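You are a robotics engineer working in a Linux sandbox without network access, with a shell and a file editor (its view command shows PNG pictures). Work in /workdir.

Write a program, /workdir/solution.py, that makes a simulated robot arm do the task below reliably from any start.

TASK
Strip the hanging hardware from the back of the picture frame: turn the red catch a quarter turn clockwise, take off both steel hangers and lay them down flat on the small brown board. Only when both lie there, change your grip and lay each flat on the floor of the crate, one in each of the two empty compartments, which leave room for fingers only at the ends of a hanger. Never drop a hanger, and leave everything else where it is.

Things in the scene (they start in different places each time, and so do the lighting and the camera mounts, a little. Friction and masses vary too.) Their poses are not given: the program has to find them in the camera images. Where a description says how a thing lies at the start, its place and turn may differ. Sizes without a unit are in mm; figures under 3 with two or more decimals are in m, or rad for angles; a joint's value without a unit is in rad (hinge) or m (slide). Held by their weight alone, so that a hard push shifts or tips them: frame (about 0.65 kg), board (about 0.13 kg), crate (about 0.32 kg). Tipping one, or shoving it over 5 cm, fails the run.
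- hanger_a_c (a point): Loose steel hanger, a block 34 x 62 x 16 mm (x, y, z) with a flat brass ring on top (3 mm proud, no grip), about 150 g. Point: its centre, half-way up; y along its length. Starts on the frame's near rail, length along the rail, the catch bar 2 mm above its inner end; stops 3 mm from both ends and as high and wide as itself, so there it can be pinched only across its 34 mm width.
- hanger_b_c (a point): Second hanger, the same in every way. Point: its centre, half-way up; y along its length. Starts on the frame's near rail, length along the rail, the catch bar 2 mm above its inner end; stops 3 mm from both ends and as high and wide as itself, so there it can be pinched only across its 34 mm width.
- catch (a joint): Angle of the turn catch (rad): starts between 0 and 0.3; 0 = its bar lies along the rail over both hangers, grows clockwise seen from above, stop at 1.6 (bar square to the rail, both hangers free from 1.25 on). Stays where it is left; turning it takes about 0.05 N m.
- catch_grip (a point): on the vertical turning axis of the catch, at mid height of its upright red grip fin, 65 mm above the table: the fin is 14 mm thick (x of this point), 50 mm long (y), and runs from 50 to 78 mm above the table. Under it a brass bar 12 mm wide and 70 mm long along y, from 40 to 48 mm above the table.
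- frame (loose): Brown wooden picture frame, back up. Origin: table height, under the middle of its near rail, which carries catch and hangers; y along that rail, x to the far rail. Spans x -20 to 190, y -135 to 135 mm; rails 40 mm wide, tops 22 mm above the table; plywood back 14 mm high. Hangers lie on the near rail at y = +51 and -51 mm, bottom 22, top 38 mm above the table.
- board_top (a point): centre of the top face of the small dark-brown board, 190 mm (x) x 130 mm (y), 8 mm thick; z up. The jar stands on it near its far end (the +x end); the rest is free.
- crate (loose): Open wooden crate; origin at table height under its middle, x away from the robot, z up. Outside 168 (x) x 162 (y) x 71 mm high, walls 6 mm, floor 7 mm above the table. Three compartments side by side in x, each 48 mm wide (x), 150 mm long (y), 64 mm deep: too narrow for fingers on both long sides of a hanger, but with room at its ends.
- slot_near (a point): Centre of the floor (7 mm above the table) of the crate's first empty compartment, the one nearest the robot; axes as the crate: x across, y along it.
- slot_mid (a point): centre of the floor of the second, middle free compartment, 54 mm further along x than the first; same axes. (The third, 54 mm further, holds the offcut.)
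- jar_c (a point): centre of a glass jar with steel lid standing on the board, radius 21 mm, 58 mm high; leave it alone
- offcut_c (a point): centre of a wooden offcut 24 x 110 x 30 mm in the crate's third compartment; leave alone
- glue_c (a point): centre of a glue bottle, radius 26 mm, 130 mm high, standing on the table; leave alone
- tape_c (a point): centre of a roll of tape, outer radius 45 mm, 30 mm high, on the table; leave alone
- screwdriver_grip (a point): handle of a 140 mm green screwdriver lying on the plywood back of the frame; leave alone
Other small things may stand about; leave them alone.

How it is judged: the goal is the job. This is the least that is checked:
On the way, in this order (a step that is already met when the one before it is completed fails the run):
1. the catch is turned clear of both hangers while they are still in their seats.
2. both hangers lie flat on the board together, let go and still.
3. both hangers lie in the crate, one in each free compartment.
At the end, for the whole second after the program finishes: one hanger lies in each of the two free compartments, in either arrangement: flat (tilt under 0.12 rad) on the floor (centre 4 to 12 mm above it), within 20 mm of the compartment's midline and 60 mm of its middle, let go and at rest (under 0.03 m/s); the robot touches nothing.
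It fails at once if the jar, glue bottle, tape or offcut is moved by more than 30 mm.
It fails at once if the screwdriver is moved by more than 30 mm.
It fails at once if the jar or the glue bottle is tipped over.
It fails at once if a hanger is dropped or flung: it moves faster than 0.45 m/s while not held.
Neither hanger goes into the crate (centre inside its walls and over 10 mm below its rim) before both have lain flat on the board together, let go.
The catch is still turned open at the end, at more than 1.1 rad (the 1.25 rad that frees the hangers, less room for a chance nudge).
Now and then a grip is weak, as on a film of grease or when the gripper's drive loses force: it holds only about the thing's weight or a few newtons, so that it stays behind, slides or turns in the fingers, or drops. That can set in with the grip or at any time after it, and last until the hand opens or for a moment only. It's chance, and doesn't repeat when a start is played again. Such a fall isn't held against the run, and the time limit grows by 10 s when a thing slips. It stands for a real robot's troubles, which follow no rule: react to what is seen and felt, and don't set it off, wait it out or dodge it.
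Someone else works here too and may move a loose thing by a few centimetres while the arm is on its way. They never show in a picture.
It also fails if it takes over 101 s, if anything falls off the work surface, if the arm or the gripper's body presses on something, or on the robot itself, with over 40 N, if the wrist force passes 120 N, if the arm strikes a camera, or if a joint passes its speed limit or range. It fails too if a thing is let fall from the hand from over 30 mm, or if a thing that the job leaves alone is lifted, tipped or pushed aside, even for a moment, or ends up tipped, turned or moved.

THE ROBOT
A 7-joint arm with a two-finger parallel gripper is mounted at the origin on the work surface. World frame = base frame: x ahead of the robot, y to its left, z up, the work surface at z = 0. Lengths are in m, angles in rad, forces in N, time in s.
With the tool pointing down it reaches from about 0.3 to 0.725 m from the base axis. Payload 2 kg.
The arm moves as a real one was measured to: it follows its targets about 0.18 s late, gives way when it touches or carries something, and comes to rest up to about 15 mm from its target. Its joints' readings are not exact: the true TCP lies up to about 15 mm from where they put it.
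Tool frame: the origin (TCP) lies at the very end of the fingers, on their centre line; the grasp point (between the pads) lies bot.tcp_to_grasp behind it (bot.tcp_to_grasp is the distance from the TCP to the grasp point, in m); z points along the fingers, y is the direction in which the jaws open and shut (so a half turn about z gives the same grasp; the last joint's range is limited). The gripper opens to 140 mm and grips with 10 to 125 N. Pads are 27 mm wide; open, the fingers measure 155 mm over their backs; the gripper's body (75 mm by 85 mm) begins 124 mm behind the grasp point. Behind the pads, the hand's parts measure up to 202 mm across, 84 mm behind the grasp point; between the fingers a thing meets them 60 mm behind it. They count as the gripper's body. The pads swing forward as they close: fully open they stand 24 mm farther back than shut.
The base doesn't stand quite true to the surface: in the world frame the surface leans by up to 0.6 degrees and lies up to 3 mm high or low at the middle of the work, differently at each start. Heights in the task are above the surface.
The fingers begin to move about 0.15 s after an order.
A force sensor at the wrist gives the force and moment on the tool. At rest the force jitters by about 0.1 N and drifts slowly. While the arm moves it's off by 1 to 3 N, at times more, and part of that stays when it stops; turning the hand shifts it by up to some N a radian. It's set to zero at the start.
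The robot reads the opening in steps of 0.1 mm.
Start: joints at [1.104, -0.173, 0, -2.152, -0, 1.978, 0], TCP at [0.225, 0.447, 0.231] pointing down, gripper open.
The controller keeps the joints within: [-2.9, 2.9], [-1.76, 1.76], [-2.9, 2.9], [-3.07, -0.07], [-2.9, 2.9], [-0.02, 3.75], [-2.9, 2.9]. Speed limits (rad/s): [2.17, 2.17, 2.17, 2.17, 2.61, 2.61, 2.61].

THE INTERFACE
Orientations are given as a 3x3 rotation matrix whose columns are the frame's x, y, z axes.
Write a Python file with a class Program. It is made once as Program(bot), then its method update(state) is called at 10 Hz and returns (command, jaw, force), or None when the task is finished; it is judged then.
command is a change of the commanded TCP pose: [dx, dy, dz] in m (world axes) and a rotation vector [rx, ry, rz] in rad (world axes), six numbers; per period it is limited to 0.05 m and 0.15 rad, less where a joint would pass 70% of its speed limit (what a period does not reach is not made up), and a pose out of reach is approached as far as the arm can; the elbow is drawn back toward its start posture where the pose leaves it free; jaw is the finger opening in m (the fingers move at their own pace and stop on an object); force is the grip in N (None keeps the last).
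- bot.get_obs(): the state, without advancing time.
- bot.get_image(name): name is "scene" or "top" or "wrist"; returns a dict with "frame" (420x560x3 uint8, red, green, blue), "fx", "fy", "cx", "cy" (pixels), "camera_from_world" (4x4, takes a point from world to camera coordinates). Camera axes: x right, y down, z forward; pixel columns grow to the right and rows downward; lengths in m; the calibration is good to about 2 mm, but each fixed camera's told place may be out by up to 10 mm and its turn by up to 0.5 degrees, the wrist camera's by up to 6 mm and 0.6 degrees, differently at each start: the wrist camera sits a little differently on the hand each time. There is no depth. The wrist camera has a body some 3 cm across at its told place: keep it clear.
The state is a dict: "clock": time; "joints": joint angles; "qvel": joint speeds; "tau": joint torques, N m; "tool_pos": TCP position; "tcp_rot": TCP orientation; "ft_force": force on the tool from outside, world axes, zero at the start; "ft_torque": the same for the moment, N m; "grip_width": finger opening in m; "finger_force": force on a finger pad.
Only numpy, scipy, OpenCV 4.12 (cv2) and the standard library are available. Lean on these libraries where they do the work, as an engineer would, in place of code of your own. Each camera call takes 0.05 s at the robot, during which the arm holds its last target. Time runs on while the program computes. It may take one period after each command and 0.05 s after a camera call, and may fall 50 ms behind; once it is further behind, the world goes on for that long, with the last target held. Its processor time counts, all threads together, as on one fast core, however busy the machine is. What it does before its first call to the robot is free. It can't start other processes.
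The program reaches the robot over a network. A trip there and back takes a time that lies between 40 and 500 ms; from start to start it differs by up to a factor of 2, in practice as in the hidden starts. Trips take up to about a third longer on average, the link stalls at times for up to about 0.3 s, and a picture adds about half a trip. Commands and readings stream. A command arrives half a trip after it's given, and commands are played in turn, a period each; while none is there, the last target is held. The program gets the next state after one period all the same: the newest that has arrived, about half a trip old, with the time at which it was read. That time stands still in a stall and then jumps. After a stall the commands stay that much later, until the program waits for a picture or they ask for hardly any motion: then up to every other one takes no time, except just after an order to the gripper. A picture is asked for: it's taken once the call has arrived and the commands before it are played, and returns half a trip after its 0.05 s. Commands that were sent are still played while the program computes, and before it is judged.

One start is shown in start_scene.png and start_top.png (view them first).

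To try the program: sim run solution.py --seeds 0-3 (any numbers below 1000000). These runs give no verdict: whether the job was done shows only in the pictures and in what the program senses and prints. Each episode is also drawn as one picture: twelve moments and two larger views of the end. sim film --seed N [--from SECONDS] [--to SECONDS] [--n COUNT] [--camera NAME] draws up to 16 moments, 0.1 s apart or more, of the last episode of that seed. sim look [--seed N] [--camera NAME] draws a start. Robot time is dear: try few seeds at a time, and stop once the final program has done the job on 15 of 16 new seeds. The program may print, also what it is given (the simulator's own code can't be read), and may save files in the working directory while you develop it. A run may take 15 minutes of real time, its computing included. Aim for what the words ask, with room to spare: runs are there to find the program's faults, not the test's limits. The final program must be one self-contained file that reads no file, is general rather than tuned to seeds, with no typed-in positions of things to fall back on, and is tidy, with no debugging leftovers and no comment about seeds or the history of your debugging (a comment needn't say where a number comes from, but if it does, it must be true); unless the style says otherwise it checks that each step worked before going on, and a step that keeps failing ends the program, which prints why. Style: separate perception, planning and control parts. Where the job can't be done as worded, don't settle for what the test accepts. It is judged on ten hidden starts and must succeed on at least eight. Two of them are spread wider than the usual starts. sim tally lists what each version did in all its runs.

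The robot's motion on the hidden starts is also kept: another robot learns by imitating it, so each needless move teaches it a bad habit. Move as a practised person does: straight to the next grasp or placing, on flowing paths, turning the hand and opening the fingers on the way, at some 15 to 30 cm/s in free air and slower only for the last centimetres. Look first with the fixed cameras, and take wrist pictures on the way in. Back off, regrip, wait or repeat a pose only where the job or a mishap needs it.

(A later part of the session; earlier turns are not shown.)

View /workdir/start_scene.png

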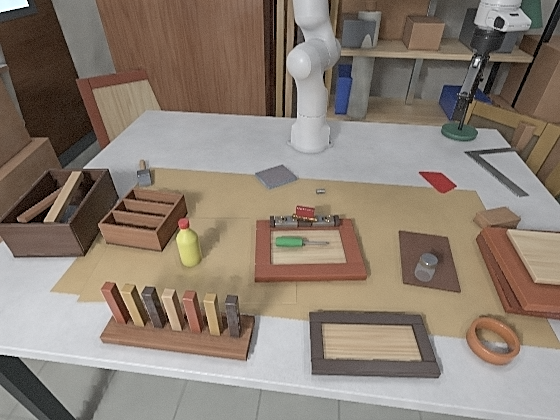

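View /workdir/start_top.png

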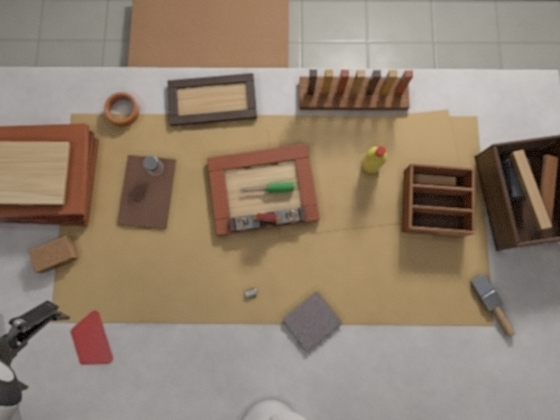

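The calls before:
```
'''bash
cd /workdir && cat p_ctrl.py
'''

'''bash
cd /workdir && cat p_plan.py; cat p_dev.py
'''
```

```text


# ======================================================================================
# Control
# ======================================================================================

PERIOD = 0.1
FAST, BRISK, SLOW, CREEP = 0.29, 0.17, 0.05, 0.02    # m/s
TURN_RATE, TILT_RATE = 1.25, 0.5                     # rad/s
FIRM, LIGHT = 35.0, 12.0                             # N of grip


# The arm's links as (a, d, alpha), and its stiffness and friction as fitted to logged moves.
LINKS = [(0, 0.333, 0), (0, 0, -90), (0, 0.316, 90), (0.0825, 0, 90),
         (-0.0825, 0.384, -90), (0, 0, 90), (0.088, 0, 90)]
JOINT_STIFFNESS = np.diag([240, 42, 490, 13, 92, 62, 6.7])
TOOL_STIFFNESS = np.diag([240, 240, 240, 8, 8, 8])
JOINT_FRICTION = np.array([1.7, 1.1, 4.0, 0.96, 3.6, 1.4, 0.42])
ELBOW_PULL = 0.65 * np.array([0, 1, 1, 1, 1, 1, 0])   # 1/s, toward the start posture
HANGER_WEIGHT = 1.5


def jacobian(joints, tcp):
    link, columns = np.eye(4), []
    for (a, d, alpha), angle in zip(LINKS, joints):
        twist = make_pose((a, 0, 0))
        twist[1:3, 1:3] = make_pose(yaw=np.radians(alpha))[:2, :2]
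        link = link @ twist @ make_pose((0, 0, d), angle)
        columns.append(np.r_[np.cross(link[:3, 2], tcp - link[:3, 3]), link[:3, 2]])
    return np.array(columns).T


def hand_turn(yaw, tilt):
    """The hand's orientation: pointing down, then tilted about the line of the jaws."""
    return Rotation.from_euler("ZY", [yaw, tilt])


class Slipped(Exception):
    """The hanger has left the fingers."""


class Arm:
    """Motion primitives, written as generators that yield one command per period.

    A lead point (x, y, z, yaw, tilt) runs along straight lines; its moving average is the path,
    which so has round corners and gentle starts and stops.
    """

    BLEND = 5    # periods in the moving average
    LAG = 0.40   # s from sending a target to reading the arm there

    def __init__(self, state):
        self.state, self.time = state, state["clock"]
        self.lead = np.r_[state["tool_pos"], yaw_of(hand_pose(state)), 0.0]
        self.recent = [self.lead.copy()] * self.BLEND
        self.times, self.path = [self.time], [self.lead.copy()]
        self.sent_position = state["tool_pos"].copy()
        self.sent_turn = Rotation.from_matrix(hand_pose(state)[:3, :3])
        self.trim, self.offset = np.zeros(6), np.zeros(6)
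        self.rest_posture = state["joints"].copy()
        self.sliding = np.zeros(7)
        self.jaw, self.grip_force = state["grip_width"], FIRM
        self.lifts = [0.0]
        self.held_width = None
        self.landing = self.position    # where the hanger would come down if it slipped now
        self.touching = False

    def observe(self, state):
        self.state = state
        self.time = max(self.time + PERIOD, state["clock"])
        self.lifts = self.lifts[-11:] + [state["ft_force"][2]]

    @property
    def position(self):
        return self.state["tool_pos"]

    @property
    def velocity(self):
        return jacobian(self.state["joints"], self.position)[:3] @ self.state["qvel"]

    @property
    def opening(self):
        return self.state["grip_width"]

    def error_to(self, target):
        turn = hand_turn(*target[3:]) * Rotation.from_matrix(hand_pose(self.state)[:3, :3].T)
        return np.r_[target[:3] - self.position, turn.as_rotvec()]

    def path_at(self, time):
        path = np.array(self.path[-30:])
        return np.array([np.interp(time, self.times[-30:], column) for column in path.T])

    def give(self, velocity):
        """How far the arm will stay behind its target for joint friction and load."""
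        joints = self.state["joints"]
        jac = jacobian(joints, self.position)
        drift = ELBOW_PULL * (self.rest_posture - joints)
        rates = drift + np.linalg.pinv(jac) @ (velocity - jac @ drift)
        self.sliding = np.clip(self.sliding + rates * PERIOD / 0.001, -1, 1)
        torque = 0.6 * JOINT_FRICTION * self.sliding + jac[2] * HANGER_WEIGHT * bool(self.held_width)
        return jac @ np.linalg.solve(JOINT_STIFFNESS + jac.T @ TOOL_STIFFNESS @ jac, torque)

    def step(self):
        """Send the next point of the path, with feedback on where the arm should be by now."""
        self.recent = self.recent[1:] + [self.lead.copy()]
        target = np.mean(self.recent, axis=0)
        turning = hand_turn(*target[3:]) * hand_turn(*self.path[-1][3:]).inv()
        velocity = np.r_[(target - self.path[-1])[:3], turning.as_rotvec()] / PERIOD
        if self.time - self.times[-1] > 1.5 * PERIOD:
            self.times.append(self.time - PERIOD)
            self.path.append(self.path[-1])
        self.times.append(self.time)
        self.path.append(target)

        # Any error that a slightly different lag would explain is left alone.
        due = self.state["clock"] - self.LAG
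        early, late = (self.error_to(self.path_at(due + dt)) for dt in (-0.15, 0.15))
        error = np.clip(0, np.minimum(early, late), np.maximum(early, late))
        error = np.clip(error, -np.repeat([0.008, 0.03], 3), np.repeat([0.008, 0.03], 3))
        free = slice(5, 6) if self.touching else slice(0, 6)   # in contact, only the yaw is trimmed
        limit = np.repeat([0.015, 0.06], 3)
        self.trim[free] = np.clip(self.trim + 0.6 * PERIOD * error, -limit, limit)[free]
        self.offset[free] = (self.trim + 0.6 * error + self.give(velocity + 1.5 * error))[free]

        turn = Rotation.from_rotvec(self.offset[3:]) * hand_turn(*target[3:])
        shift = capped(target[:3] + self.offset[:3] - self.sent_position, 0.045)
        twist = capped((turn * self.sent_turn.inv()).as_rotvec(), 0.145)
        self.sent_position = self.sent_position + shift
        self.sent_turn = Rotation.from_rotvec(twist) * self.sent_turn
        yield np.r_[shift, twist]
        self.watch_grip()

    def watch_grip(self):
        if not self.held_width:
            return
        if self.opening < self.held_width - 0.005:
            self.held_width = None
            raise Slipped
        if self.state["finger_force"] > 0.3:
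            self.landing = self.position + 0.2 * self.velocity

    def move(self, position, yaw=None, speed=FAST, stop=None, tilt=None):
        """Run the lead point to a pose. Return False if `stop()` cuts the move short."""
        start = self.lead.copy()
        goal = np.r_[position, start[3] if yaw is None else yaw, start[4] if tilt is None else tilt]
        duration = max(np.linalg.norm((goal - start)[:3]) / speed,
                       *np.abs(goal - start)[3:] / (TURN_RATE, TILT_RATE))
        count = max(1, int(np.ceil(duration / PERIOD - 0.2)))
        for k in range(1, count + 1):
            self.lead = start + (goal - start) * k / count
            yield from self.step()
            if stop and stop():
                return False
        return True

    def wait(self, seconds, until=None):
        """Keep the lead point still. Return True as soon as `until()` holds."""
        for _ in range(round(seconds / PERIOD)):
            if until and until():
                return True
            yield from self.step()
        return bool(until and until())

    def finish_path(self):
        yield from self.wait((self.BLEND - 1) * PERIOD)

    def arrived(self, across, height=np.inf, turn=0.05):
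        error = np.abs(self.error_to(self.lead))
        return np.linalg.norm(error[:2]) < across and error[2] < height and error[5] < turn

    def feeler(self):
        """A function that gives the upward push on the hand beyond what it feels now."""
        free = np.median(self.lifts)
        return lambda: self.state["ft_force"][2] - free

    def brake(self):
        """Drop what is left of the path, and go no lower than the arm is now."""
        self.lead = self.path[-1].copy()
        self.lead[2] = max(self.lead[2], self.position[2])
        self.recent = [self.lead.copy()] * self.BLEND
        self.path = [self.lead.copy() for _ in self.path]

    def grip(self, width):
        """Close on something of a known width; return whether the fingers press it firmly."""
        def firm():
            return self.state["finger_force"] > 0.6 * self.grip_force

        self.jaw, self.grip_force = max(0.0, width - 0.012), FIRM
        yield from self.wait(1.2, lambda: firm() or self.opening < width + 0.002)
        self.touching = True
        return (yield from self.wait(0.3, firm))

    def release(self, opening):
        closed = self.opening
        self.held_width, self.jaw = None, opening
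        yield from self.wait(1.0, lambda: self.opening > min(closed + 0.003, opening - 0.001))
        self.touching, self.grip_force = False, FIRM


def capped(vector, limit):
    return vector * min(1.0, limit / max(np.linalg.norm(vector), 1e-12))
```

```text


# ======================================================================================
# Planning
# ======================================================================================

HOVER = 0.11                # height of the TCP for travel and for the look before a descent
CATCH_TURNED, CATCH_CLEAR = 1.55, 1.35
TIP_HEIGHT = 5.0 * MM       # of the fingertips above a gripped hanger's underside
BOARD_SPOTS = (-8 * MM, -67 * MM)   # x on the board for the first and the second hanger
RIGHTING_TILT = 0.8         # lays a hanger held on edge so far over that it settles flat
MAX_SETBACKS, MAX_STEPS = 8, 24

Grip = namedtuple("Grip", "tcp yaw width opening")


class Setback(Exception):
    """A step did not work and is to be planned again."""


class Failed(Exception):
    """The job cannot go on."""


class Hanger:
    """What is known of a hanger. Its pose is kept on the nearest big thing, and moves with it."""

    def __init__(self, eyes, pose):
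        self.eyes = eyes
        self.put(pose)

    def put(self, pose, stance=FLAT, lost=False):
        self.base = self.eyes.nearest_thing(pose[:3, 3])[0]
        self.stance, self.lost = stance, lost
        self.local = np.linalg.inv(self.eyes.poses[self.base]) @ pose

    @property
    def pose(self):
        return self.eyes.poses[self.base] @ self.local

    @property
    def place(self):
        return self.pose[:3, 3]

    @property
    def flat(self):
        return not self.lost and self.stance == FLAT and self.local[2, 2] > np.cos(0.08)

    def lies_on(self, name, height):
        return self.flat and self.base == name and abs(self.local[2, 3] - height) < 0.003

    @property
    def on_board(self):
        x, y, _ = np.abs(self.local[:3, 3])
        return self.lies_on("board", BOARD_TOP) and x < 0.08 and y < 0.045

    @property
    def slot(self):
        """The x of the free compartment on whose floor it lies, or None."""
        x, y, _ = self.local[:3, 3]
        if self.lies_on("crate", CRATE_FLOOR) and abs(y) < 0.05:
            return next((s for s in (NEAR_SLOT_X, MID_SLOT_X) if abs(x - s) < 0.014), None)
        return None


def reachable_yaw(yaw, place, current, give=0.0):
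    """The hand's yaw or its half turn, near `current` and within the last joint's range.

    Where the yaw is not exact, up to `give` is yielded to spare a half turn.
    """
    bearing, limit = np.arctan2(place[1], place[0]), 2.67
    free = limit - np.pi / 2 + give
    yaw = nearest_turn(yaw, np.clip(current, bearing - free, bearing + free))
    return np.clip(yaw, bearing - limit, bearing + limit)


def finger_ground(width, opening, margin):
    """Points under the two pads between a gripped and an open width, in the hand's frame."""
    half = PAD_WIDTH / 2 + margin
    pad = patch((-half, half), (width / 2 + 0.002, opening / 2 + PAD_THICKNESS + margin))
    return np.vstack([pad, -pad])


def plan_grip(hanger, terrain, widths, current_yaw):
    """The first grip, across one of `widths`, for which the fingers have room; or None."""
    pose, height = hanger.pose, hanger.stance[1]
    centre = transform(pose, (0, 0, height / 2))
    lowest = centre[2] - height / 2 + TIP_HEIGHT
    if hanger.stance == ON_EDGE:   # by its upper half, so that it can be tilted to the board
        widths, lowest = [HANGER_LENGTH], centre[2] + 0.002
    for width in widths:
        turn = np.pi / 2 if width == HANGER_WIDTH else 0.0
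        yaw = reachable_yaw(yaw_of(pose) + turn, centre, current_yaw)
        side = (HANGER_WIDTH + HANGER_LENGTH - width) / 2 - 0.008
        for slack, shift in [(s, k * side) for k in (0, 0.5, -0.5, 1, -1) for s in (0.022, 0.012)]:
            hand = make_pose(centre, yaw) @ make_pose((shift, 0, 0))
            pads = transform(hand, finger_ground(width, width + slack, 0.002))
            knuckles = transform(hand, finger_ground(width, width + slack + 0.06, 0.006))
            tip = max(lowest, terrain.heights(pads).max() + 0.003,
                      terrain.heights(knuckles).max() - PAD_LENGTH)
            if tip < centre[2] + height / 2 - 0.005:
                return Grip(np.r_[hand[:2, 3], tip - pad_setback(width)], yaw, width, width + slack)
    return None


def room_to_lay(turn):
    """Ground, in the hand's frame, that a hanger and both grips on it need."""
    by_ends = finger_ground(HANGER_LENGTH, HANGER_LENGTH + 0.022, 0.003)
    by_sides = finger_ground(HANGER_WIDTH, HANGER_WIDTH + 0.012, 0.005)
    room = [patch((-0.022, 0.022), (-0.036, 0.036)), by_ends,
            transform(make_pose(yaw=np.pi / 2), by_sides)]
    return transform(make_pose(yaw=-turn), np.vstack(room))


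def room_to_right():
    """The underside of the tilted hand, and the ground that the hanger settles on."""
    room = patch((-0.02, 0.1), (-0.052, 0.052), count=13)
    room[:, 2] = np.where(room[:, 0] > 0.03, room[:, 0] / np.tan(RIGHTING_TILT) - 0.01, 0)
    return room


def plan_board_spot(board, wanted_x, yaws, room, terrain):
    """The spot on the board, near the wanted one, and the hand's yaw that have the `room`."""
    offsets = box_corners(np.arange(-71, 20, 4) * MM, np.arange(-28, 29, 7) * MM, [BOARD_TOP])
    spots, costs = transform(board, offsets), []
    for yaw in yaws:
        points = (spots[:, None] + transform(make_pose(yaw=yaw), room)).reshape(-1, 3)
        blocked = (terrain.heights(points) > points[:, 2] + 0.003).reshape(len(spots), -1)
        costs.append(blocked.sum(axis=1) + np.hypot(offsets[:, 0] - wanted_x, offsets[:, 1]))
    i, j = np.unravel_index(np.argmin(costs), (len(yaws), len(spots)))
    return spots[j], yaws[i]


class Job:
    """The order of the work. Each step is chosen from what is known, so a setback is redone."""

    def __init__(self, arm, eyes):
        self.arm, self.eyes = arm, eyes
        self.hangers = []
        self.both_rested = False    # both have been seen lying on the board together
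        self.in_hand = None         # pose of the held hanger in the hand's frame

    def run(self):
        yield from self.get_bearings()
        setbacks = 0
        for _ in range(MAX_STEPS):
            try:
                if (yield from self.next_step()):
                    return
            except Setback as reason:
                print(f"Setback: {reason}.")
                setbacks += 1
                if setbacks > MAX_SETBACKS:
                    raise Failed(f"too many setbacks, the last being that {reason}") from None
        raise Failed("the hangers keep having to be moved again")

    def get_bearings(self):
        """Find the things, and the wrist camera's seat; for that, try a few backgrounds."""
        arm, eyes = self.arm, self.eyes
        missing = eyes.survey() and eyes.survey()
        if missing:
            raise Failed("the top camera does not show the " + " and the ".join(missing))
        frame = eyes.poses["frame"]
        side = np.sign(relative(frame, eyes.poses["board"][:3, 3])[1])
        self.hangers = [Hanger(eyes, frame @ make_pose((0, y, RAIL_TOP)))
                        for y in (side * SEAT_Y, -side * SEAT_Y)]
        onward = capped((frame[:3, 3] - arm.position) * [1, 1, 0], 0.09)
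        for _ in range(3):
            if eyes.calibrate(arm.state):
                return
            yield from arm.move(arm.lead[:3] + onward)
            yield from arm.finish_path()
        raise Failed("the wrist camera does not show the fingertips")

    def next_step(self):
        """Do one step; return True when the job is seen to be done."""
        first = self.hangers[0]
        lost = [hanger for hanger in self.hangers if hanger.lost]
        if self.both_rested:
            due = [h for h in self.hangers if h.slot is None or h.slot == self.other(h).slot]
        else:
            due = [h for h in self.hangers if not h.on_board] or self.hangers
        if lost:
            yield from self.find(lost[0])
        elif self.eyes.catch < CATCH_CLEAR:
            yield from self.turn_catch()
        elif due:
            nearest = min(due, key=lambda hanger: distance(hanger.place, self.arm.lead))
            yield from self.transfer(first if len(due) == 2 and first.base == "frame" else nearest)
        else:
            yield from self.check_crate()
            return True
        return False

    # ---- Knowledge

    def at(self, name, point):
        return transform(self.eyes.poses[name], point)

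    def other(self, hanger):
        return self.hangers[hanger is self.hangers[0]]

    def terrain_for(self, hanger, near):
        terrain = self.eyes.terrain(near)
        terrain.add(self.other(hanger).pose, [(-17, 17, -31, 31, 19)])
        return terrain

    @property
    def overhang(self):
        """How much farther than usual the held hanger hangs below the fingers."""
        return max(0.0, -self.in_hand[2, 3] - TIP_HEIGHT) if self.arm.held_width else 0.0

    def hand_yaw(self, name, turn, give=0.0):
        pose = self.eyes.poses[name]
        return reachable_yaw(yaw_of(pose) + turn, pose[:3, 3], self.arm.lead[3], give)

    # ---- Moves

    def travel(self, goal, yaw, opening=None):
        """Rise clear and go to a point in a flat arc, turning and opening the hand on the way."""
        arm = self.arm
        clear = min(goal[2], self.eyes.terrain(arm.lead[:3]).floor + HOVER + self.overhang)
        if arm.lead[2] < clear - 0.005:
            yield from arm.move(np.r_[arm.lead[:2], clear], speed=BRISK)
        if arm.lead[4]:
            yield from arm.move(arm.lead[:3], tilt=0.0)
        if opening:
            arm.jaw = opening
        start = arm.lead.copy()
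        line = np.linspace(start[:3], goal, 30)
        rise = min(0.015, 0.05 * distance(start, goal))
        apex = (start[:3] + goal) / 2 + rise * UP
        if self.eyes.glue is not None:
            passing = min(line[2:-2], key=lambda point: distance(point, self.eyes.glue))
            if distance(passing, self.eyes.glue) < 0.09:
                apex = np.r_[passing[:2], max(passing[2], 0.19)]
        share = distance(start, apex) / max(distance(start, goal), MM)
        yield from arm.move(apex, start[3] + share * (yaw - start[3]))
        if distance(apex, goal) > 0.1:   # brake over the last stretch, or the arm overshoots
            yield from arm.move(goal + capped(apex - goal, 0.04), yaw)
        yield from arm.move(goal, yaw, FAST if distance(arm.lead, goal) > 0.05 else 0.5 * FAST)
        yield from arm.finish_path()

    def look(self, name):
        """Take a wrist picture and locate a thing in it; step back for a wider one if need be."""
        arm = self.arm
        for attempt in range(3):
            if attempt:
                middle = self.at(name, (0.06 if name == "frame" else 0, 0, 0.11 + 0.06 * attempt))
                ahead = transform(make_pose(yaw=arm.lead[3]), (0.04, 0, 0))
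                yield from self.travel(middle + ahead, arm.lead[3])
            view = self.eyes.wrist_view(arm.opening, bool(arm.held_width))
            if self.eyes.locate(view, name):
                return view
        raise Failed(f"the wrist camera does not find the {name}")

    def line_up(self, goal, yaw, entry, tolerance):
        """Come down to the `entry` height over a goal, and make sure of being in line."""
        arm = self.arm
        yield from arm.move(np.r_[goal[:2], min(entry, arm.lead[2])], yaw, BRISK)
        yield from arm.wait(2.0, lambda: arm.arrived(tolerance, turn=0.12))

    def lower(self, goal, slow_stretch, stop):
        """Go straight down, slowly at the end. Return False if `stop()` cuts it short."""
        for point, speed in ((goal + slow_stretch * UP, BRISK), (goal, SLOW)):
            if not (yield from self.arm.move(point, speed=speed, stop=stop)):
                return False
        return True

    def reach(self, grip, entry):
        """Bring the open fingers around something."""
        arm = self.arm
        arm.jaw = grip.opening
        yield from self.line_up(grip.tcp, grip.yaw, entry, 0.4 * (grip.opening - grip.width))
        push = arm.feeler()
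        if (yield from self.lower(grip.tcp, 0.016, lambda: push() > 6)):
            yield from arm.wait(1.5, lambda: push() > 5 or arm.arrived(0.003, 0.003))
        if push() > 5:
            arm.brake()
            if arm.position[2] > grip.tcp[2] + 0.006:
                raise Setback("the fingers met something on the way down")
            yield from arm.move(arm.lead[:3] + 0.006 * UP, speed=SLOW)
            yield from arm.wait(0.8, lambda: arm.arrived(0.003, 0.003))

    def close_on(self, grip):
        """Grip and check it. A weak grip is taken anew; one on a hanger's seat, higher up."""
        arm = self.arm
        for _ in range(3):
            firm = yield from arm.grip(grip.width)
            excess = arm.opening - grip.width
            if firm and -0.004 < excess < 0.002:
                return
            print(f"Poor grip: {arm.opening / MM:.1f} mm, {arm.state['finger_force']:.0f} N")
            yield from arm.release(grip.opening)
            if excess < -0.004:
                break
            if firm:
                yield from arm.move(arm.lead[:3] + 0.004 * UP, speed=SLOW)
                yield from arm.wait(0.8, lambda: arm.arrived(0.003, 0.002))
        raise Setback("the fingers got no proper grip")

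    # ---- Steps

    def turn_catch(self):
        arm, eyes = self.arm, self.eyes
        opening = FIN_THICKNESS + 0.036

        def yaw_for(angle):
            return yaw_of(eyes.poses["frame"]) + np.pi / 2 - angle

        yield from self.travel(self.at("frame", (0, 0, HOVER + 0.015)), yaw_for(eyes.catch), opening)
        view = yield from self.look("frame")
        if not eyes.read_catch(view):
            print("The catch is not clearly seen; the fingers will square it.")
        grip = Grip(self.at("frame", (0, 0, FIN_TOP - 0.02)), yaw_for(eyes.catch),
                    FIN_THICKNESS, opening)
        yield from self.reach(grip, grip.tcp[2] + 0.036)
        yield from self.close_on(grip)
        yield from arm.move(arm.lead[:3], yaw_for(CATCH_TURNED))
        yield from arm.wait(1.5, lambda: arm.arrived(np.inf, turn=0.1))
        yield from arm.release(opening)
        eyes.catch = CATCH_TURNED   # to be confirmed by the next look at the frame

    def transfer(self, hanger):
        """Take a hanger to the board or, by its ends once both have lain there, to the crate."""
        arm = self.arm
        by_ends = self.both_rested or all(h.on_board for h in self.hangers)
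        widths = (HANGER_LENGTH, HANGER_WIDTH) if by_ends else (HANGER_WIDTH, HANGER_LENGTH)
        terrain = self.terrain_for(hanger, hanger.place)
        grip = (plan_grip(hanger, terrain, widths, arm.lead[3])
                or Grip(hanger.place, arm.lead[3], widths[0], widths[0] + 0.022))
        turning_in_place = hanger.on_board and distance(arm.lead, grip.tcp) < 0.02
        height = terrain.floor + (0.075 if turning_in_place else HOVER)
        yield from self.travel(np.r_[grip.tcp[:2], max(height, grip.tcp[2] + 0.05)], grip.yaw,
                               grip.opening)
        yield from self.inspect(hanger)

        terrain = self.terrain_for(hanger, hanger.place)
        grip = plan_grip(hanger, terrain, widths, arm.lead[3])
        if grip is None:
            hanger.lost = True
            raise Setback(f"a hanger lies at the {hanger.base} with no room for the fingers")
        around = transform(make_pose(grip.tcp), patch((-0.055, 0.055), (-0.055, 0.055), count=23))
        yield from self.reach(grip, max(terrain.heights(around).max(), grip.tcp[2] + 0.02) + 0.016)
        yield from self.close_on(grip)
        self.in_hand = np.linalg.inv(hand_pose(arm.state)) @ hanger.pose
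        self.in_hand[1, 3] = 0
        arm.held_width, arm.touching = grip.width, False
        try:
            yield from arm.move(arm.lead[:3] + 0.01 * UP, speed=0.1)
            if self.both_rested and hanger.flat and grip.width == HANGER_LENGTH:
                yield from self.lay_in_crate(hanger)
            else:
                yield from self.lay_on_board(hanger)
        except Slipped:
            arm.brake()
            if np.linalg.norm(arm.landing - grip.tcp) > 0.06:
                hanger.put(make_pose(arm.landing), lost=True)
            raise Setback("the hanger slipped from the fingers") from None

    def inspect(self, hanger):
        """The look before a grasp: update the hanger's pose and confirm the earlier steps."""
        eyes = self.eyes
        if eyes.nearest_thing(hanger.place)[1] > 0.02:
            view = eyes.wrist_view(self.arm.opening, False)
        else:
            view = yield from self.look(hanger.base)
            if hanger.base == "frame" and eyes.read_catch(view) and eyes.catch < CATCH_CLEAR:
                raise Setback(f"the catch stands at only {eyes.catch:.2f} rad")
        if not self.both_rested and all(h.on_board for h in self.hangers):
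            self.spot_hangers(view, self.hangers, self.at("board", (-0.02, 0, BOARD_TOP)), 0.08)
            self.both_rested = all(h.on_board for h in self.hangers)
            if not self.both_rested:
                raise Setback("the hangers do not both lie flat on the board")
        elif hanger.flat:
            self.spot_hangers(view, [hanger], hanger.place, 0.05)
        if not hanger.flat and not self.spot_fallen(view, hanger, 0.05):
            hanger.lost = True
            raise Setback("the hanger is not where it was")

    def spot_hangers(self, view, hangers, point, span):
        """Match flat hangers in a view to the known ones; those left over count as lost."""
        found = self.eyes.flat_hangers(view, point, span)
        if len(hangers) == 1:
            other = self.other(hangers[0]).place
            found = [pose for pose in found if distance(pose[:3, 3], other) > 0.02]
        waiting = list(hangers)
        while waiting and found:
            hanger, k = min(((h, k) for h in waiting for k in range(len(found))),
                            key=lambda pair: distance(pair[0].place, found[pair[1]][:3, 3]))
            hanger.put(found.pop(k))
            waiting.remove(hanger)
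        for hanger in waiting:
            hanger.lost = True

    def spot_fallen(self, view, hanger, span):
        found = self.eyes.fallen_hanger(view, hanger.place, span,
                                        self.terrain_for(hanger, hanger.place),
                                        self.other(hanger).place)
        if found:
            hanger.put(*found)
        return bool(found)

    def find(self, hanger):
        """Look for a hanger around the place where it was lost, from higher up if need be."""
        arm, eyes = self.arm, self.eyes
        name, gap = eyes.nearest_thing(hanger.place)
        yaw = self.hand_yaw("crate", 0) if name == "crate" and gap < 0.02 else arm.lead[3]
        for height, ahead, span in ((0.14, 0.04, 0.12), (0.22, 0.11, 0.2), (0.22, -0.03, 0.2)):
            spot = make_pose((*hanger.place[:2], eyes.poses[name][2, 3] + height), yaw)
            yield from self.travel(transform(spot, (ahead, 0, 0)), yaw, 0.085)
            view = eyes.wrist_view(arm.opening, False)
            if gap < 0.05 and eyes.locate(view, name) and name == "frame":
                eyes.read_catch(view)
            if self.spot_fallen(view, hanger, span):
                return
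        raise Failed("a fallen hanger is not to be seen, or stands on end or leans steeply")

    def lay_on_board(self, hanger):
        arm, other = self.arm, self.other(hanger)
        turn = np.pi / 2 if arm.held_width == HANGER_WIDTH else 0.0
        wanted_x = BOARD_SPOTS[1 if other.on_board else 0]
        for _ in range(3):
            yield from self.travel(self.at("board", (wanted_x, 0, HOVER - 0.015 + self.overhang)),
                                   self.hand_yaw("board", turn, give=0.25))
            view = yield from self.look("board")
            if other.on_board:
                for pose in self.eyes.flat_hangers(view, other.place, 0.05)[:1]:
                    other.put(pose)
            board = self.eyes.poses["board"]
            terrain = self.terrain_for(hanger, board[:3, 3])
            if hanger.stance == ON_EDGE:
                # The arm tilts the hand most freely sideways, toward the middle of the table.
                bearing = np.arctan2(board[1, 3], board[0, 3])
                yaws = bearing - np.copysign(np.pi / 2, bearing) + np.linspace(-0.5, 0.5, 5)
                spot, yaw = plan_board_spot(board, wanted_x, yaws, room_to_right(), terrain)
                yield from arm.move(np.r_[spot[:2], arm.lead[2]], yaw)
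                yield from arm.move(arm.lead[:3], tilt=RIGHTING_TILT)
            else:
                yaws = [self.hand_yaw("board", turn, give=0.25)]
                spot, yaw = plan_board_spot(board, wanted_x, yaws, room_to_lay(turn), terrain)
            if (yield from self.set_down(hanger, spot, yaw, spot[2] + 0.055, 0.008)):
                return
        raise Failed("the hanger keeps meeting something on its way down to the board")

    def lay_in_crate(self, hanger):
        slot = NEAR_SLOT_X if self.other(hanger).slot == MID_SLOT_X else MID_SLOT_X
        for _ in range(3):
            yield from self.travel(self.at("crate", (slot, 0, HOVER + 0.01)), self.hand_yaw("crate", 0))
            view = yield from self.look("crate")
            self.in_hand = self.eyes.held_hanger(view, self.in_hand)
            spot = self.at("crate", (slot, 0, CRATE_FLOOR))
            entry = spot[2] + CRATE_RIM - CRATE_FLOOR + 0.028
            if (yield from self.set_down(hanger, spot, self.hand_yaw("crate", 0), entry, 0.0045)):
                return
        raise Failed("the hanger keeps meeting the crate on its way in")

    def set_down(self, hanger, spot, yaw, entry, tolerance):
        """Lower the hanger onto a spot, and let go once it is felt to rest there.

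        It touches early if it has slid or turned in the fingers; it is then pressed level in a
        light grip. If it touches earlier still, or not at all, it is kept and False is returned.
        """
        arm = self.arm
        (width, height), righting = hanger.stance, hanger.stance == ON_EDGE
        corners = box_corners((-width / 2, width / 2), [0], (0, height))
        corners = hand_turn(yaw, arm.lead[4]).apply(corners + self.in_hand[:3, 3] * [1, 0, 1])
        goal = spot - np.r_[corners.mean(axis=0)[:2], corners[:, 2].min()]
        yield from self.line_up(goal, yaw, entry, tolerance)
        push = arm.feeler()

        def gap():
            return arm.position[2] - goal[2]

        def stopped():
            return push() > (3.0 if gap() < 0.025 else 6.0) and abs(arm.velocity[2]) < 0.02

        if (yield from self.lower(goal - 0.008 * UP, 0.028, stopped)):
            if not (yield from arm.wait(0.9, stopped)):
                yield from arm.move(goal - 0.03 * UP, speed=CREEP, stop=stopped)
        if stopped() and 0.006 < gap() < 0.03 and not righting:
            arm.grip_force = LIGHT
            yield from arm.move(goal - 0.008 * UP, speed=SLOW)
            yield from arm.wait(0.8, lambda: gap() < 0.002 and stopped())
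            yield from arm.wait(0.5, stopped)
        landed = stopped() and gap() < 0.017
        arm.brake()
        if not landed:
            print(f"No proper landing, {gap() / MM:.0f} mm above the spot.")
            arm.grip_force = FIRM
            return False
        arm.touching = True
        place = transform(hand_pose(arm.state), self.in_hand[:3, 3])
        hanger.put(make_pose((*place[:2], spot[2]), yaw + yaw_of(self.in_hand)), lost=righting)
        yield from arm.release(arm.held_width + 0.012)
        return True

    def check_crate(self):
        """Withdraw to where both compartments show, and confirm the hangers in them."""
        yield from self.travel(self.at("crate", (0.01, 0, 0.15)), self.hand_yaw("crate", 0))
        view = yield from self.look("crate")
        for hanger in self.hangers:
            if not self.eyes.slot_is_filled(view, hanger.slot):
                hanger.lost = True
                raise Setback("a hanger is not seen in its compartment")


class Program:
    def __init__(self, bot):
        self.bot = bot
        self.arm = self.steps = None

    def update(self, state):
        if self.arm is None:
            self.arm = Arm(state)
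            self.steps = Job(self.arm, Perception(self.bot)).run()
        self.arm.observe(state)
        try:
            return next(self.steps), self.arm.jaw, self.arm.grip_force
        except StopIteration:
            print("Done: both hangers lie flat in the crate.")
        except Failed as reason:
            print(f"Stopped: {reason}.")
        return None

import pickle,os,traceback,builtins
_P=Program;_NOW=[0]
def print(*a): builtins.print('%5.1f'%_NOW[0],*a)
class _Bot:
    def __init__(s,b): s.b=b;s.pics=[];s.tcp_to_grasp=b.tcp_to_grasp
    def get_obs(s): return s.b.get_obs()
    def get_image(s,n):
        i=s.b.get_image(n);s.pics.append(dict(i,name=n,t=_NOW[0]));return i
_VIEWS=[]
_loc=Perception.locate
def _l(s,view,name):
    r=_loc(s,view,name);p=s.poses[name]
    print('  locate',name,r,np.round(p[:3,3]*1e3,1),round(yaw_of(p),3),'z %.1f'%(1e3*(s.seen_heights[name] or [[0]])[-1][0]));_VIEWS.append((len(s.bot.pics)-1,name,view.pose.copy(),view.hand.copy(),p.copy()));return r
Perception.locate=_l
class Program(_P):
    def __init__(s,bot): super().__init__(_Bot(bot));s.log=[]
    def update(s,st):
        _NOW[0]=st['clock']
        try: r=super().update(st)
        except Exception: print(traceback.format_exc());r=None
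        a=s.arm;s.log.append((st,a.time,a.path[-1].copy(),a.sent_position.copy(),a.sent_turn.as_matrix(),a.jaw,a.trim.copy(),a.touching))
        if r is None:
            k=0
            while 1:
                try: f=open('/workdir/d/run%d.pk'%k,'xb');break
                except FileExistsError: k+=1
            pickle.dump((s.log,s.bot.pics,_VIEWS),f);f.close();print('saved run',k)
        return r
_rel=Arm.release
def _r(s,o):
    print('  release at',np.round(s.position*1e3,1),s.state['ft_force'].round(1),round(s.opening*1e3,1));return (yield from _rel(s,o))
Arm.release=_r
_co=Job.close_on
def _c(s,g):
    yield from _co(s,g);print('  gripped',np.round((s.arm.position-g.tcp)*1e3,1),round(s.arm.opening*1e3,1),'catch %.2f'%s.eyes.catch)
Job.close_on=_c
_sd=Job.set_down
def _s(s,h,spot,*a):
    r=yield from _sd(s,h,spot,*a);print('  set',r,np.round((transform(hand_pose(s.arm.state),s.in_hand[:3,3])-spot)*1e3,1),'inhand',np.round(s.in_hand[:3,3]*1e3,1));return r
Job.set_down=_s
_put=Hanger.put
def _p(s,pose,stance=FLAT,lost=False):
    _put(s,pose,stance,lost);print('    hanger',s.base,np.round(s.local[:3,3]*1e3,1),'yaw %.2f tilt %.2f'%(nearest_turn(yaw_of(s.local),0),np.arccos(min(1,s.local[2,2]))),'LOST' if lost else '','EDGE' if stance!=FLAT else '')
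Hanger.put=_p
Arm.release=_rel
```

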